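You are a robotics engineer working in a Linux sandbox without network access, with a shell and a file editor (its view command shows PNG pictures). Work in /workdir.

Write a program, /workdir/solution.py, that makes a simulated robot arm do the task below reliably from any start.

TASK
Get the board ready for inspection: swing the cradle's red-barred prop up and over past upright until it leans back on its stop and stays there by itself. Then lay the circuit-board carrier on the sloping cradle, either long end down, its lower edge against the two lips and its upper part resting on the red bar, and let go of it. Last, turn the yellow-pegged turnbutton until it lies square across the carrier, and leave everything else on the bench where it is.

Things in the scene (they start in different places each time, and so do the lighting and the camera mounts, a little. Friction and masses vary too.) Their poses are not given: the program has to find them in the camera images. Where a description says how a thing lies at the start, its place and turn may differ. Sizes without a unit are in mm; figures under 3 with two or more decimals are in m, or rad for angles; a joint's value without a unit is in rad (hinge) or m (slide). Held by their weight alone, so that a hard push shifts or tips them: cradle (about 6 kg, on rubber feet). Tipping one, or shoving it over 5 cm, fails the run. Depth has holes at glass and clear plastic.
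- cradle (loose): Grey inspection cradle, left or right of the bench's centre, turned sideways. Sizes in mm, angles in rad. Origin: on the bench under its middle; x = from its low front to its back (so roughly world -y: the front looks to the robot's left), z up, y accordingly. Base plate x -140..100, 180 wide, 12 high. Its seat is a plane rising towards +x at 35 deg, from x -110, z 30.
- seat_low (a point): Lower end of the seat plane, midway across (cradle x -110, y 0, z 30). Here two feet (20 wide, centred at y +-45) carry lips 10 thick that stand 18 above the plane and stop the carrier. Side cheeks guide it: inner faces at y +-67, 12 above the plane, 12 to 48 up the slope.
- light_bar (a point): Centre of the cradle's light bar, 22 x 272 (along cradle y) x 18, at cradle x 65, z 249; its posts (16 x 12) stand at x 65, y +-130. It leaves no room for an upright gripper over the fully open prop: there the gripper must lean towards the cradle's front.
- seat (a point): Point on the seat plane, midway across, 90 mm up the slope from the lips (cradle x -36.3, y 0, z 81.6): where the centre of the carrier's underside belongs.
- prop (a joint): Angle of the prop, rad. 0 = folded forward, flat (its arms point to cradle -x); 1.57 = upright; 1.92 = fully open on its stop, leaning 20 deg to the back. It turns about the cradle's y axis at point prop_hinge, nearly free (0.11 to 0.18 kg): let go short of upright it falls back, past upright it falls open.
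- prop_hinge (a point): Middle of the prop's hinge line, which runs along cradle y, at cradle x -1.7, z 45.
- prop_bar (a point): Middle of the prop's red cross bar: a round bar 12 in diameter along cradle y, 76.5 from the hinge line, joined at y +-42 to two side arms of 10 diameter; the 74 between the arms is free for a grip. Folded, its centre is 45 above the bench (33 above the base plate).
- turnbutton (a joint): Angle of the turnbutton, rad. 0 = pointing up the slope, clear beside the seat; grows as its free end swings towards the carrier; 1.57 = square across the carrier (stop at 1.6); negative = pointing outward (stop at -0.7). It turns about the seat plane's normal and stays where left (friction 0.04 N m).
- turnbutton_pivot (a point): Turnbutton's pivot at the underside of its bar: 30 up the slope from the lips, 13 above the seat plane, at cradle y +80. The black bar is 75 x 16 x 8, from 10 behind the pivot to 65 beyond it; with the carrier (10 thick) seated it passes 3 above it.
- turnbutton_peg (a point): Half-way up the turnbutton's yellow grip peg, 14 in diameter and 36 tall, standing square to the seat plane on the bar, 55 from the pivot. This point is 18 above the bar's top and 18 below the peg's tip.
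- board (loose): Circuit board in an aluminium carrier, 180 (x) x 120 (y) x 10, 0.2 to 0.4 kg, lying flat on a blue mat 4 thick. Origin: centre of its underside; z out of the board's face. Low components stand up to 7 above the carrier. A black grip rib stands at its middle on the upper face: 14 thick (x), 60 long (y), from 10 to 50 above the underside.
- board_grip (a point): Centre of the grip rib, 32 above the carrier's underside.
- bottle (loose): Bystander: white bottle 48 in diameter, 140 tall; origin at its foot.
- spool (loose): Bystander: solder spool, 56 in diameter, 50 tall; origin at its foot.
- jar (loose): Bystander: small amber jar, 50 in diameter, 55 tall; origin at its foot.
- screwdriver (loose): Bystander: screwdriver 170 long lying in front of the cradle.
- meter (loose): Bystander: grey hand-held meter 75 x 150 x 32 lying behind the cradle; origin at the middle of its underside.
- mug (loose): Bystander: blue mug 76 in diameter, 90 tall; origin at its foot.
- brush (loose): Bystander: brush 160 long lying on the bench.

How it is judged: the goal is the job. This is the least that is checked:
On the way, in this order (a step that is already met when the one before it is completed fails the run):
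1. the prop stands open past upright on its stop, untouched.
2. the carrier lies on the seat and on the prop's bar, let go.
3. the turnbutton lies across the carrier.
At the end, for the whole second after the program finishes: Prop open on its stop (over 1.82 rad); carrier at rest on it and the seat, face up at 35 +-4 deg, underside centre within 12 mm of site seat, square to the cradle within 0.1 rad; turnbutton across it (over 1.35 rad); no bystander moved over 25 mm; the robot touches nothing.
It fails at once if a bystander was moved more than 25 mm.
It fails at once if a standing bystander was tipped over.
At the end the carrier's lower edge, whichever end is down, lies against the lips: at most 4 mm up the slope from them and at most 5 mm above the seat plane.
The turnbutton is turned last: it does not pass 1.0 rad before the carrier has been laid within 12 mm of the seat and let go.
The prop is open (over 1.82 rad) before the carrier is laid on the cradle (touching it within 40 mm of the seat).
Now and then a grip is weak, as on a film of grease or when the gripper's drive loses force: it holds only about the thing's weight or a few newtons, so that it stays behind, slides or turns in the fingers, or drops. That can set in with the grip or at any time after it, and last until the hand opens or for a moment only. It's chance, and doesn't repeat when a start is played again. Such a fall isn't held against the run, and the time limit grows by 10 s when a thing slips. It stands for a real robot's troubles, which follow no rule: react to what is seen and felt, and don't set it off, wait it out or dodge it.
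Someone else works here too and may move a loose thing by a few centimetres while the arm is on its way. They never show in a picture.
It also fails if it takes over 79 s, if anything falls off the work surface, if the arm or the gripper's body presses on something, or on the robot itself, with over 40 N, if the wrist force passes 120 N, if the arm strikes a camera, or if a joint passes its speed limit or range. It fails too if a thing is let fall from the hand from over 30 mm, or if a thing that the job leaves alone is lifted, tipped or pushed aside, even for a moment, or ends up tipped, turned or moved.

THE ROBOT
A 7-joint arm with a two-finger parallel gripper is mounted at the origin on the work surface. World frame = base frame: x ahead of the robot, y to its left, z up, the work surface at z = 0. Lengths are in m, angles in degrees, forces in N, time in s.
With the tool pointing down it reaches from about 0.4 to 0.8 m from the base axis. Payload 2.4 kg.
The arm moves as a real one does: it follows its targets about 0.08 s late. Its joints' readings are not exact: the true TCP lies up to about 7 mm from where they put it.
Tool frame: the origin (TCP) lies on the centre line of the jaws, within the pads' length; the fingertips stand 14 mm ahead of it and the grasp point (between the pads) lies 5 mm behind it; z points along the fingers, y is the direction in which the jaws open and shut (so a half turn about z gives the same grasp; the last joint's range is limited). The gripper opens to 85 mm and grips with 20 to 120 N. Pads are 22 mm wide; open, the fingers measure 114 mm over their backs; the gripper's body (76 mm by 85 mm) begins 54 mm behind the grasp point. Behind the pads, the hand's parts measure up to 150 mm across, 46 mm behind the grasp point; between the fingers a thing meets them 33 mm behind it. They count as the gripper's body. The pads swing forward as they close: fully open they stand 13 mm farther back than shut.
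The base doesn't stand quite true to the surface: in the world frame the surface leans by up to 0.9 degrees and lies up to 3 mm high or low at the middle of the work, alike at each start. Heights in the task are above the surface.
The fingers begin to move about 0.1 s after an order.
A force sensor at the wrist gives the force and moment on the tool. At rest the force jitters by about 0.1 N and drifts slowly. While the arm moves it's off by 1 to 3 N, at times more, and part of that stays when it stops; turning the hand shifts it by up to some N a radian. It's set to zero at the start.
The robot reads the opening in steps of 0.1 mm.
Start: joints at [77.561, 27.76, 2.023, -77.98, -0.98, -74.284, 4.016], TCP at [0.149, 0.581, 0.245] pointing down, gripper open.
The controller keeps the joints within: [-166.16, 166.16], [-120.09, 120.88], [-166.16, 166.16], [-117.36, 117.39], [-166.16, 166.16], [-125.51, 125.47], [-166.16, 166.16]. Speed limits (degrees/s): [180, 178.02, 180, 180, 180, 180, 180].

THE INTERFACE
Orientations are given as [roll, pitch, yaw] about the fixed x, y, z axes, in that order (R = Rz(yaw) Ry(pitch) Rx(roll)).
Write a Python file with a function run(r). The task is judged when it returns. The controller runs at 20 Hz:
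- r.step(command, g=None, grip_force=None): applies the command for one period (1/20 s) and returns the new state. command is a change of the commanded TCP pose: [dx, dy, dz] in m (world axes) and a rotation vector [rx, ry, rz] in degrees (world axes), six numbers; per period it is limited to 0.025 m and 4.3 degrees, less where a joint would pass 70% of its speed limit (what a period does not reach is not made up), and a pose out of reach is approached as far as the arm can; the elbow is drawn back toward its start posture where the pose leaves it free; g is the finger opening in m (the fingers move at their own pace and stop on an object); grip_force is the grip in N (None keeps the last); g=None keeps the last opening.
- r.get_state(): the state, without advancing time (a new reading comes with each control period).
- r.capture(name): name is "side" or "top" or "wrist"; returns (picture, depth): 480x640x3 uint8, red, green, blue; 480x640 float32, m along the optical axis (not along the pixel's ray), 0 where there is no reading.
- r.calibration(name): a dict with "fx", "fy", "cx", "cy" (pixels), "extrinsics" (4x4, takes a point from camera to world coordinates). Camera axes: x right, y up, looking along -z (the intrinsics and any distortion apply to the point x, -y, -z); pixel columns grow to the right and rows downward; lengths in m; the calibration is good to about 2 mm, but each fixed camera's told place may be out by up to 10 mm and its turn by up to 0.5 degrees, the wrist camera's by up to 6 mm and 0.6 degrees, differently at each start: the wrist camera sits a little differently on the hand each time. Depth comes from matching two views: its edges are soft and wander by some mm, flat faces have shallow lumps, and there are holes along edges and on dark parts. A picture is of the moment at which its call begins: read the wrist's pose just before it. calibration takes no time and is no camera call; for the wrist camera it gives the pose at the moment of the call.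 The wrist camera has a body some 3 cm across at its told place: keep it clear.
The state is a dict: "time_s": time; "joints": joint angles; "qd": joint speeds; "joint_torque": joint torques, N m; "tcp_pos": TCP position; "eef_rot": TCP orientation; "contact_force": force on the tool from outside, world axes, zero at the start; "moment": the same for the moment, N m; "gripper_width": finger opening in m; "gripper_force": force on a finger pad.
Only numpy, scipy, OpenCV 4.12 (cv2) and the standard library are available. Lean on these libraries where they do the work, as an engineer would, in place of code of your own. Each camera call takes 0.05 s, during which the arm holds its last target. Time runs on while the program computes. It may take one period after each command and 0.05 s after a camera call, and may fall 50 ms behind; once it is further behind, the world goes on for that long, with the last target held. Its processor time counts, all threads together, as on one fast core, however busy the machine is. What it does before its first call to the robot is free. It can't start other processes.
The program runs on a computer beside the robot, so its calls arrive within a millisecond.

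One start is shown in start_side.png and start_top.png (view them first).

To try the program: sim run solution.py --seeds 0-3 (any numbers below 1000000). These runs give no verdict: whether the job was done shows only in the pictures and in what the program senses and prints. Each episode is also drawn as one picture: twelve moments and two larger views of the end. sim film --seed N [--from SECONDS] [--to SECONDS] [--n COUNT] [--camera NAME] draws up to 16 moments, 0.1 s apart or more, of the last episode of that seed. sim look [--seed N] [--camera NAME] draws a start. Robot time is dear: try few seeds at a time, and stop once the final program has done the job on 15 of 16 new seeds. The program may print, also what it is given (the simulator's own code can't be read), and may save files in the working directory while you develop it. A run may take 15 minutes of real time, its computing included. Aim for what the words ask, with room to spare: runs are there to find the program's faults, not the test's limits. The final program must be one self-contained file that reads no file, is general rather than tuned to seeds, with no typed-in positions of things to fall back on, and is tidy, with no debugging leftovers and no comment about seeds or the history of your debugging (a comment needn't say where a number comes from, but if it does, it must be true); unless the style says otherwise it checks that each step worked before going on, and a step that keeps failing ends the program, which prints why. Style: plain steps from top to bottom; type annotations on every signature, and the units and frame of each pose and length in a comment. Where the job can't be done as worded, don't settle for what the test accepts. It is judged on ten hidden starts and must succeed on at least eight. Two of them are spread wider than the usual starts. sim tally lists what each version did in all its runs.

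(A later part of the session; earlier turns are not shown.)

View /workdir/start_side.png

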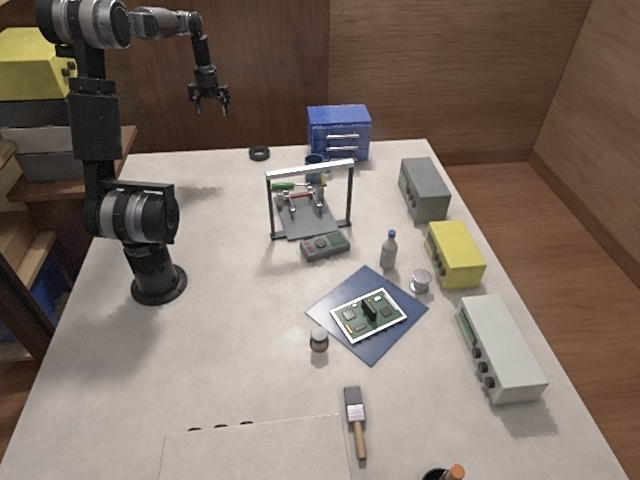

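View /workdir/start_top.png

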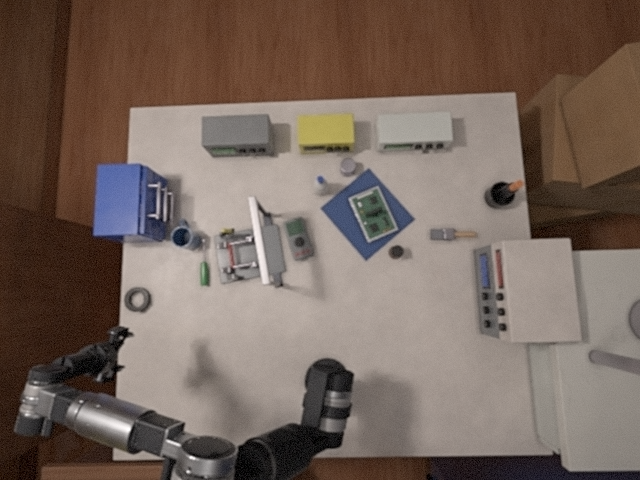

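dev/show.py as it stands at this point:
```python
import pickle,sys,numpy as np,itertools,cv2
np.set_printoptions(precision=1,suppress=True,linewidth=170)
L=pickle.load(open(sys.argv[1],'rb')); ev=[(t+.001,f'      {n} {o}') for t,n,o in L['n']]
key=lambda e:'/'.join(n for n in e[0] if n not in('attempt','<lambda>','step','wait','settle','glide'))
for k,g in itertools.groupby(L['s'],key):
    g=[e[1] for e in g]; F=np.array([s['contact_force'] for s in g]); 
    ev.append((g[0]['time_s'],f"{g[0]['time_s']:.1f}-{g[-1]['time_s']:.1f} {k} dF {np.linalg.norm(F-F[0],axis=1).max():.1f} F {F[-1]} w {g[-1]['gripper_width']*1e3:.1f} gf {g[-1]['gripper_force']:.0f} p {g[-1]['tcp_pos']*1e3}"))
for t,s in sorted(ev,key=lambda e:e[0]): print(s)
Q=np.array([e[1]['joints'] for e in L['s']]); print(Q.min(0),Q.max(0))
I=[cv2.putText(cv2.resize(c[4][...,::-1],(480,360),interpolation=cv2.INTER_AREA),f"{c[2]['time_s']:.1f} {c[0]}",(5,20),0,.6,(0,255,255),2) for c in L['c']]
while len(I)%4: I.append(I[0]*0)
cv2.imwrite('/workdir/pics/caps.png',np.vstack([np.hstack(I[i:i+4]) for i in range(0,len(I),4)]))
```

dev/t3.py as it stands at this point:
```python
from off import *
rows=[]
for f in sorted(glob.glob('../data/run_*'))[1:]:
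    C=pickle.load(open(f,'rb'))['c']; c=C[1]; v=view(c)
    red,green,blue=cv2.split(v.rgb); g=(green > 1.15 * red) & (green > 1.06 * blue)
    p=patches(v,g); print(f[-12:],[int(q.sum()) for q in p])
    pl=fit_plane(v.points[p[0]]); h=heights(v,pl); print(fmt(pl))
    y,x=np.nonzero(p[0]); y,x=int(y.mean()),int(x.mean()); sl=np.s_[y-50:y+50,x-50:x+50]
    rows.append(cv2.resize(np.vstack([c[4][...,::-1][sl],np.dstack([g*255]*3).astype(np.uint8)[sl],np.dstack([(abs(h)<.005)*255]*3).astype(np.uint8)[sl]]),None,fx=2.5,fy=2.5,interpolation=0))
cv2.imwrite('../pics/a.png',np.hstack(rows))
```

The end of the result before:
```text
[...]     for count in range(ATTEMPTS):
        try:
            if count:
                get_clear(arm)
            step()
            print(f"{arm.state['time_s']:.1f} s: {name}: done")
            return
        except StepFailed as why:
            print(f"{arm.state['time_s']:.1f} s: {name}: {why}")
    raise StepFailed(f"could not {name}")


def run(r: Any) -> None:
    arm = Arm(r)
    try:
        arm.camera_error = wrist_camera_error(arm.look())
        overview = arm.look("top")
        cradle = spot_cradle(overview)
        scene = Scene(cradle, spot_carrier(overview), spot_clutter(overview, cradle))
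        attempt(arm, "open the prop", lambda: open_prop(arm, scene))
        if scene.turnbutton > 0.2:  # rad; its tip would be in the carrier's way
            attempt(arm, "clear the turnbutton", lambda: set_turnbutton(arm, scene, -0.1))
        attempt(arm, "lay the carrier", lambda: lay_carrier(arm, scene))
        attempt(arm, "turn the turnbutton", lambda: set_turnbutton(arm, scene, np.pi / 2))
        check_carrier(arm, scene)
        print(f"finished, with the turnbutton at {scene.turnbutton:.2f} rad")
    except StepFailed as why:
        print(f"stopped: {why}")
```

```bash
cd /workdir/dev; python3 show.py ../data/run_1799221462066111325.pkl | sed -n '22,48p;72,100p'; python3 show.py ../data/run_1799221440318283190.pkl | tail -22;  python3 -c "
import cv2,numpy as np; i=cv2.imread('../pics/caps.png'); cv2.imwrite('../pics/a.png',i[1080:])"
```

View /workdir/pics/a.png

View /workdir/pics/film_37_22.png

```text
12.1-12.1 lay_carrier/pick_up_carrier/order_fingers dF 0.0 F [-0.5  0.2 -0.1] w 40.0 gf 0 p [536.9 319.8 199.6]
      least_tilt [0. 0. 0.] [0. 0. 0.]
12.1-18.6 lay_carrier/pick_up_carrier/travel/move dF 2.7 F [0.5 0.4 0. ] w 46.0 gf 0 p [ 520.6 -232.9  103.6]
      measure_carrier [ 520.1 -232.4   -1.5] [ -0.4  -0.2 173. ]
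      least_tilt [0. 0. 0.] [0. 0. 0.]
      measure_carrier [ 520.5 -232.    -1.6] [ -0.5  -0.2 173.1]
18.8-19.9 lay_carrier/pick_up_carrier/move dF 0.9 F [0.4 0.4 0.1] w 46.0 gf 0 p [ 520.6 -232.    32.9]
20.0-20.4 lay_carrier/pick_up_carrier/grip/fingers dF 2.0 F [0.6 0.5 0.3] w 13.1 gf 61 p [ 520.9 -232.    33.4]
      measure_carrier [ 520.5 -232.5   -1.6] [ -0.5  -0.3 173.2]
      held_carrier [ 0.8  0.2 35. ] [179.9   0.1  90. ]
20.5-22.9 lay_carrier/pick_up_carrier/lift_carrier/move dF 3.7 F [ 0.5  0.3 -3.5] w 12.7 gf 65 p [ 521.  -231.7   44.6]
      measure_carrier [ 520.4 -232.9   14.4] [ -0.5  -0.2 173.2]
      held_carrier [ 0.9  0.5 35. ] [179.9   0.1  89.9]
      measure_carrier [ 521.3 -233.3   82. ] [ -1.2  -0.2 173.1]
      held_carrier [ 0.5  0.4 42.4] [179.2   0.1  90. ]
23.0-23.9 lay_carrier/pick_up_carrier/lift_carrier/feel dF 15.5 F [0.2 1.4 0. ] w 12.7 gf 65 p [ 521.4 -231.6   40.8]
23.9-24.3 lay_carrier/pick_up_carrier/lift_carrier/fingers dF 3.4 F [0.4 0.5 0.1] w 46.0 gf 0 p [ 521.1 -232.    41.8]
24.4-24.4 get_clear dF 0.2 F [0.4 0.4 0.2] w 46.0 gf 0 p [ 521.  -231.9   41.8]
24.4-24.7 get_clear/fingers dF 0.2 F [0.4 0.5 0.2] w 40.0 gf 0 p [ 521.  -231.9   41.8]
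24.8-25.2 get_clear/back_off/move dF 2.1 F [0.6 0.2 0.4] w 40.0 gf 0 p [ 521.7 -232.   103.5]
25.4-25.4 lay_carrier/pick_up_carrier/order_fingers dF 0.0 F [0.5 0.4 0.3] w 40.0 gf 0 p [ 521.3 -231.9  102.7]
      least_tilt [0. 0. 0.] [0. 0. 0.]
25.4-26.8 lay_carrier/pick_up_carrier/travel/move dF 2.0 F [0.5 0.4 0.2] w 46.0 gf 0 p [ 519.  -232.6  102. ]
      measure_carrier [ 519.5 -232.4   -1.4] [ -0.5  -0.2 173.3]
      least_tilt [0. 0. 0.] [0. 0. 0.]
      measure_carrier [ 520.1 -232.    -1.5] [ -0.5  -0.2 173.5]
26.9-28.0 lay_carrier/pick_up_carrier/move dF 0.8 F [0.4 0.1 0.3] w 46.0 gf 0 p [ 520.3 -231.8   33.3]
      measure_cradle [536.9 223.8  -2.9] [ -0.3   0.4 -82.8]
      measure_carrier [532.4 259.5  78.7] [ -0.2 -34.6 -82.8]
      measure_peg [0.0775, 0.1102]
      measure_turnbutton -0.567
41.9-41.9 set_turnbutton/order_fingers dF 0.0 F [-0.1 -0.   0.2] w 40.0 gf 0 p [535.8 319.2 197.4]
      least_tilt [0. 0. 0.] [0. 0. 0.]
42.0-42.2 set_turnbutton/survey_cradle/travel/move dF 0.6 F [-0.4  0.4 -0.1] w 36.0 gf 0 p [535.1 319.6 197.3]
      measure_cradle [537.  223.5  -2.9] [ -0.3   0.4 -82.6]
      measure_peg [0.0769, 0.1103]
      measure_turnbutton -0.5734
      least_tilt [0. 0. 0.] [ 0. 25.  0.]
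42.3-44.7 set_turnbutton/travel/move dF 1.7 F [-0.1 -0.4  0.3] w 36.0 gf 0 p [631.6 344.9 157.1]
      measure_peg [0.0764, 0.111]
44.8-46.5 set_turnbutton/move dF 0.8 F [-0.  -0.2  0.3] w 36.0 gf 0 p [636.7 314.  111.8]
46.5-46.9 set_turnbutton/fingers dF 0.1 F [-0.1 -0.3  0.3] w 18.0 gf 0 p [636.8 314.1 111.9]
46.9-50.5 set_turnbutton dF 3.4 F [0.  0.1 0. ] w 18.0 gf 0 p [550.9 341.7  85.9]
50.5-50.8 set_turnbutton/fingers dF 0.3 F [0.  0.1 0.1] w 32.0 gf 0 p [550.8 341.5  85.9]
50.9-51.9 set_turnbutton/move dF 1.7 F [-0.  -0.2  0.1] w 32.0 gf 0 p [546.5 375.4 135.1]
      least_tilt [0. 0. 0.] [0. 0. 0.]
51.9-53.2 set_turnbutton/survey_cradle/travel/move dF 1.5 F [0.1 0.3 0.1] w 32.0 gf 0 p [535.7 318.6 198.6]
      measure_cradle [537.2 223.6  -3. ] [ -0.3   0.4 -82.7]
      measure_peg [0.0323, 0.026]
      measure_turnbutton 1.5285
      least_tilt [0. 0. 0.] [0. 0. 0.]
53.4-54.1 check_carrier/check_carrier/survey_cradle/travel/move dF 0.3 F [0.  0.2 0. ] w 32.0 gf 0 p [536.4 318.3 198.5]
      measure_cradle [537.2 223.7  -3. ] [ -0.3   0.4 -82.6]
      measure_carrier [532.3 259.5  78.6] [ -0.2 -34.6 -82.8]
      measure_peg [0.0325, 0.0261]
      measure_turnbutton 1.5246
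      measure_carrier [ 541.9 -127.5   -1. ] [  -0.5    0.9 -114.2]
      held_carrier [ 0.9  0.1 34.7] [179.9  -0.1  90.4]
19.7-20.9 lay_carrier/pick_up_carrier/lift_carrier/move/_step dF 1.6 F [-0.2  0.6 -2.7] w 13.1 gf 60 p [ 542.5 -128.4  124.9]
      measure_carrier [ 542.6 -127.9   15.5] [  -0.3    1.  -114. ]
      held_carrier [ 0.8  0.1 34.7] [179.9  -0.2  90.2]
      measure_carrier [ 543.4 -128.5   90.3] [  -0.4    1.  -113.9]
      held_carrier [ 1.   0.2 34.7] [179.8  -0.2  90. ]
      measure_carrier [ 543.3 -128.7   90.3] [  -0.4    0.9 -114. ]
      held_carrier [ 1.   0.2 34.7] [179.9  -0.2  90. ]
      least_tilt [0. 0. 0.] [0. 0. 0.]
21.0-25.2 lay_carrier/seat_carrier/survey_cradle/travel/move/_step dF 4.3 F [-0.1  1.5 -0.7] w 1.7 gf 0 p [451.7 411.1 222.5]
25.3-25.9 get_clear/_step dF 3.0 F [-0.2  0.5  0.3] w 0.0 gf 0 p [451.7 407.9 208.3]
25.9-26.4 get_clear/fingers/_step dF 0.6 F [0.  0.3 0.2] w 40.0 gf 0 p [451.5 408.3 206.2]
26.5-26.5 lay_carrier/pick_up_carrier/order_fingers/_step dF 0.0 F [-0.   0.3  0.1] w 40.0 gf 0 p [451.5 408.2 206.1]
26.6-27.1 get_clear/_step dF 0.2 F [-0.1  0.4  0.2] w 46.0 gf 0 p [451.5 408.3 206.1]
27.1-27.4 get_clear/fingers/_step dF 0.2 F [-0.   0.3  0.2] w 40.0 gf 0 p [451.5 408.3 206.1]
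27.6-27.6 lay_carrier/pick_up_carrier/order_fingers/_step dF 0.0 F [0.  0.4 0.2] w 40.0 gf 0 p [451.5 408.3 206.1]
      least_tilt [0. 0. 0.] [ 0. 15.  0.]
27.6-30.6 lay_carrier/pick_up_carrier/travel/move/_step dF 93.5 F [-17.7  -3.3  92.1] w 46.0 gf 0 p [518.5 528.3 141.1]
      measure_carrier [508.5 509.7  14.9] [  -2.5   -9.5 -104.2]
      least_tilt [0. 0. 0.] [0. 0. 0.]
[  -9.8   13.7  -12.6  -96.6  -19.2 -104.4    4. ] [ 77.6  57.7  15.8 -39.    7.6 -46.1  76.4]
```

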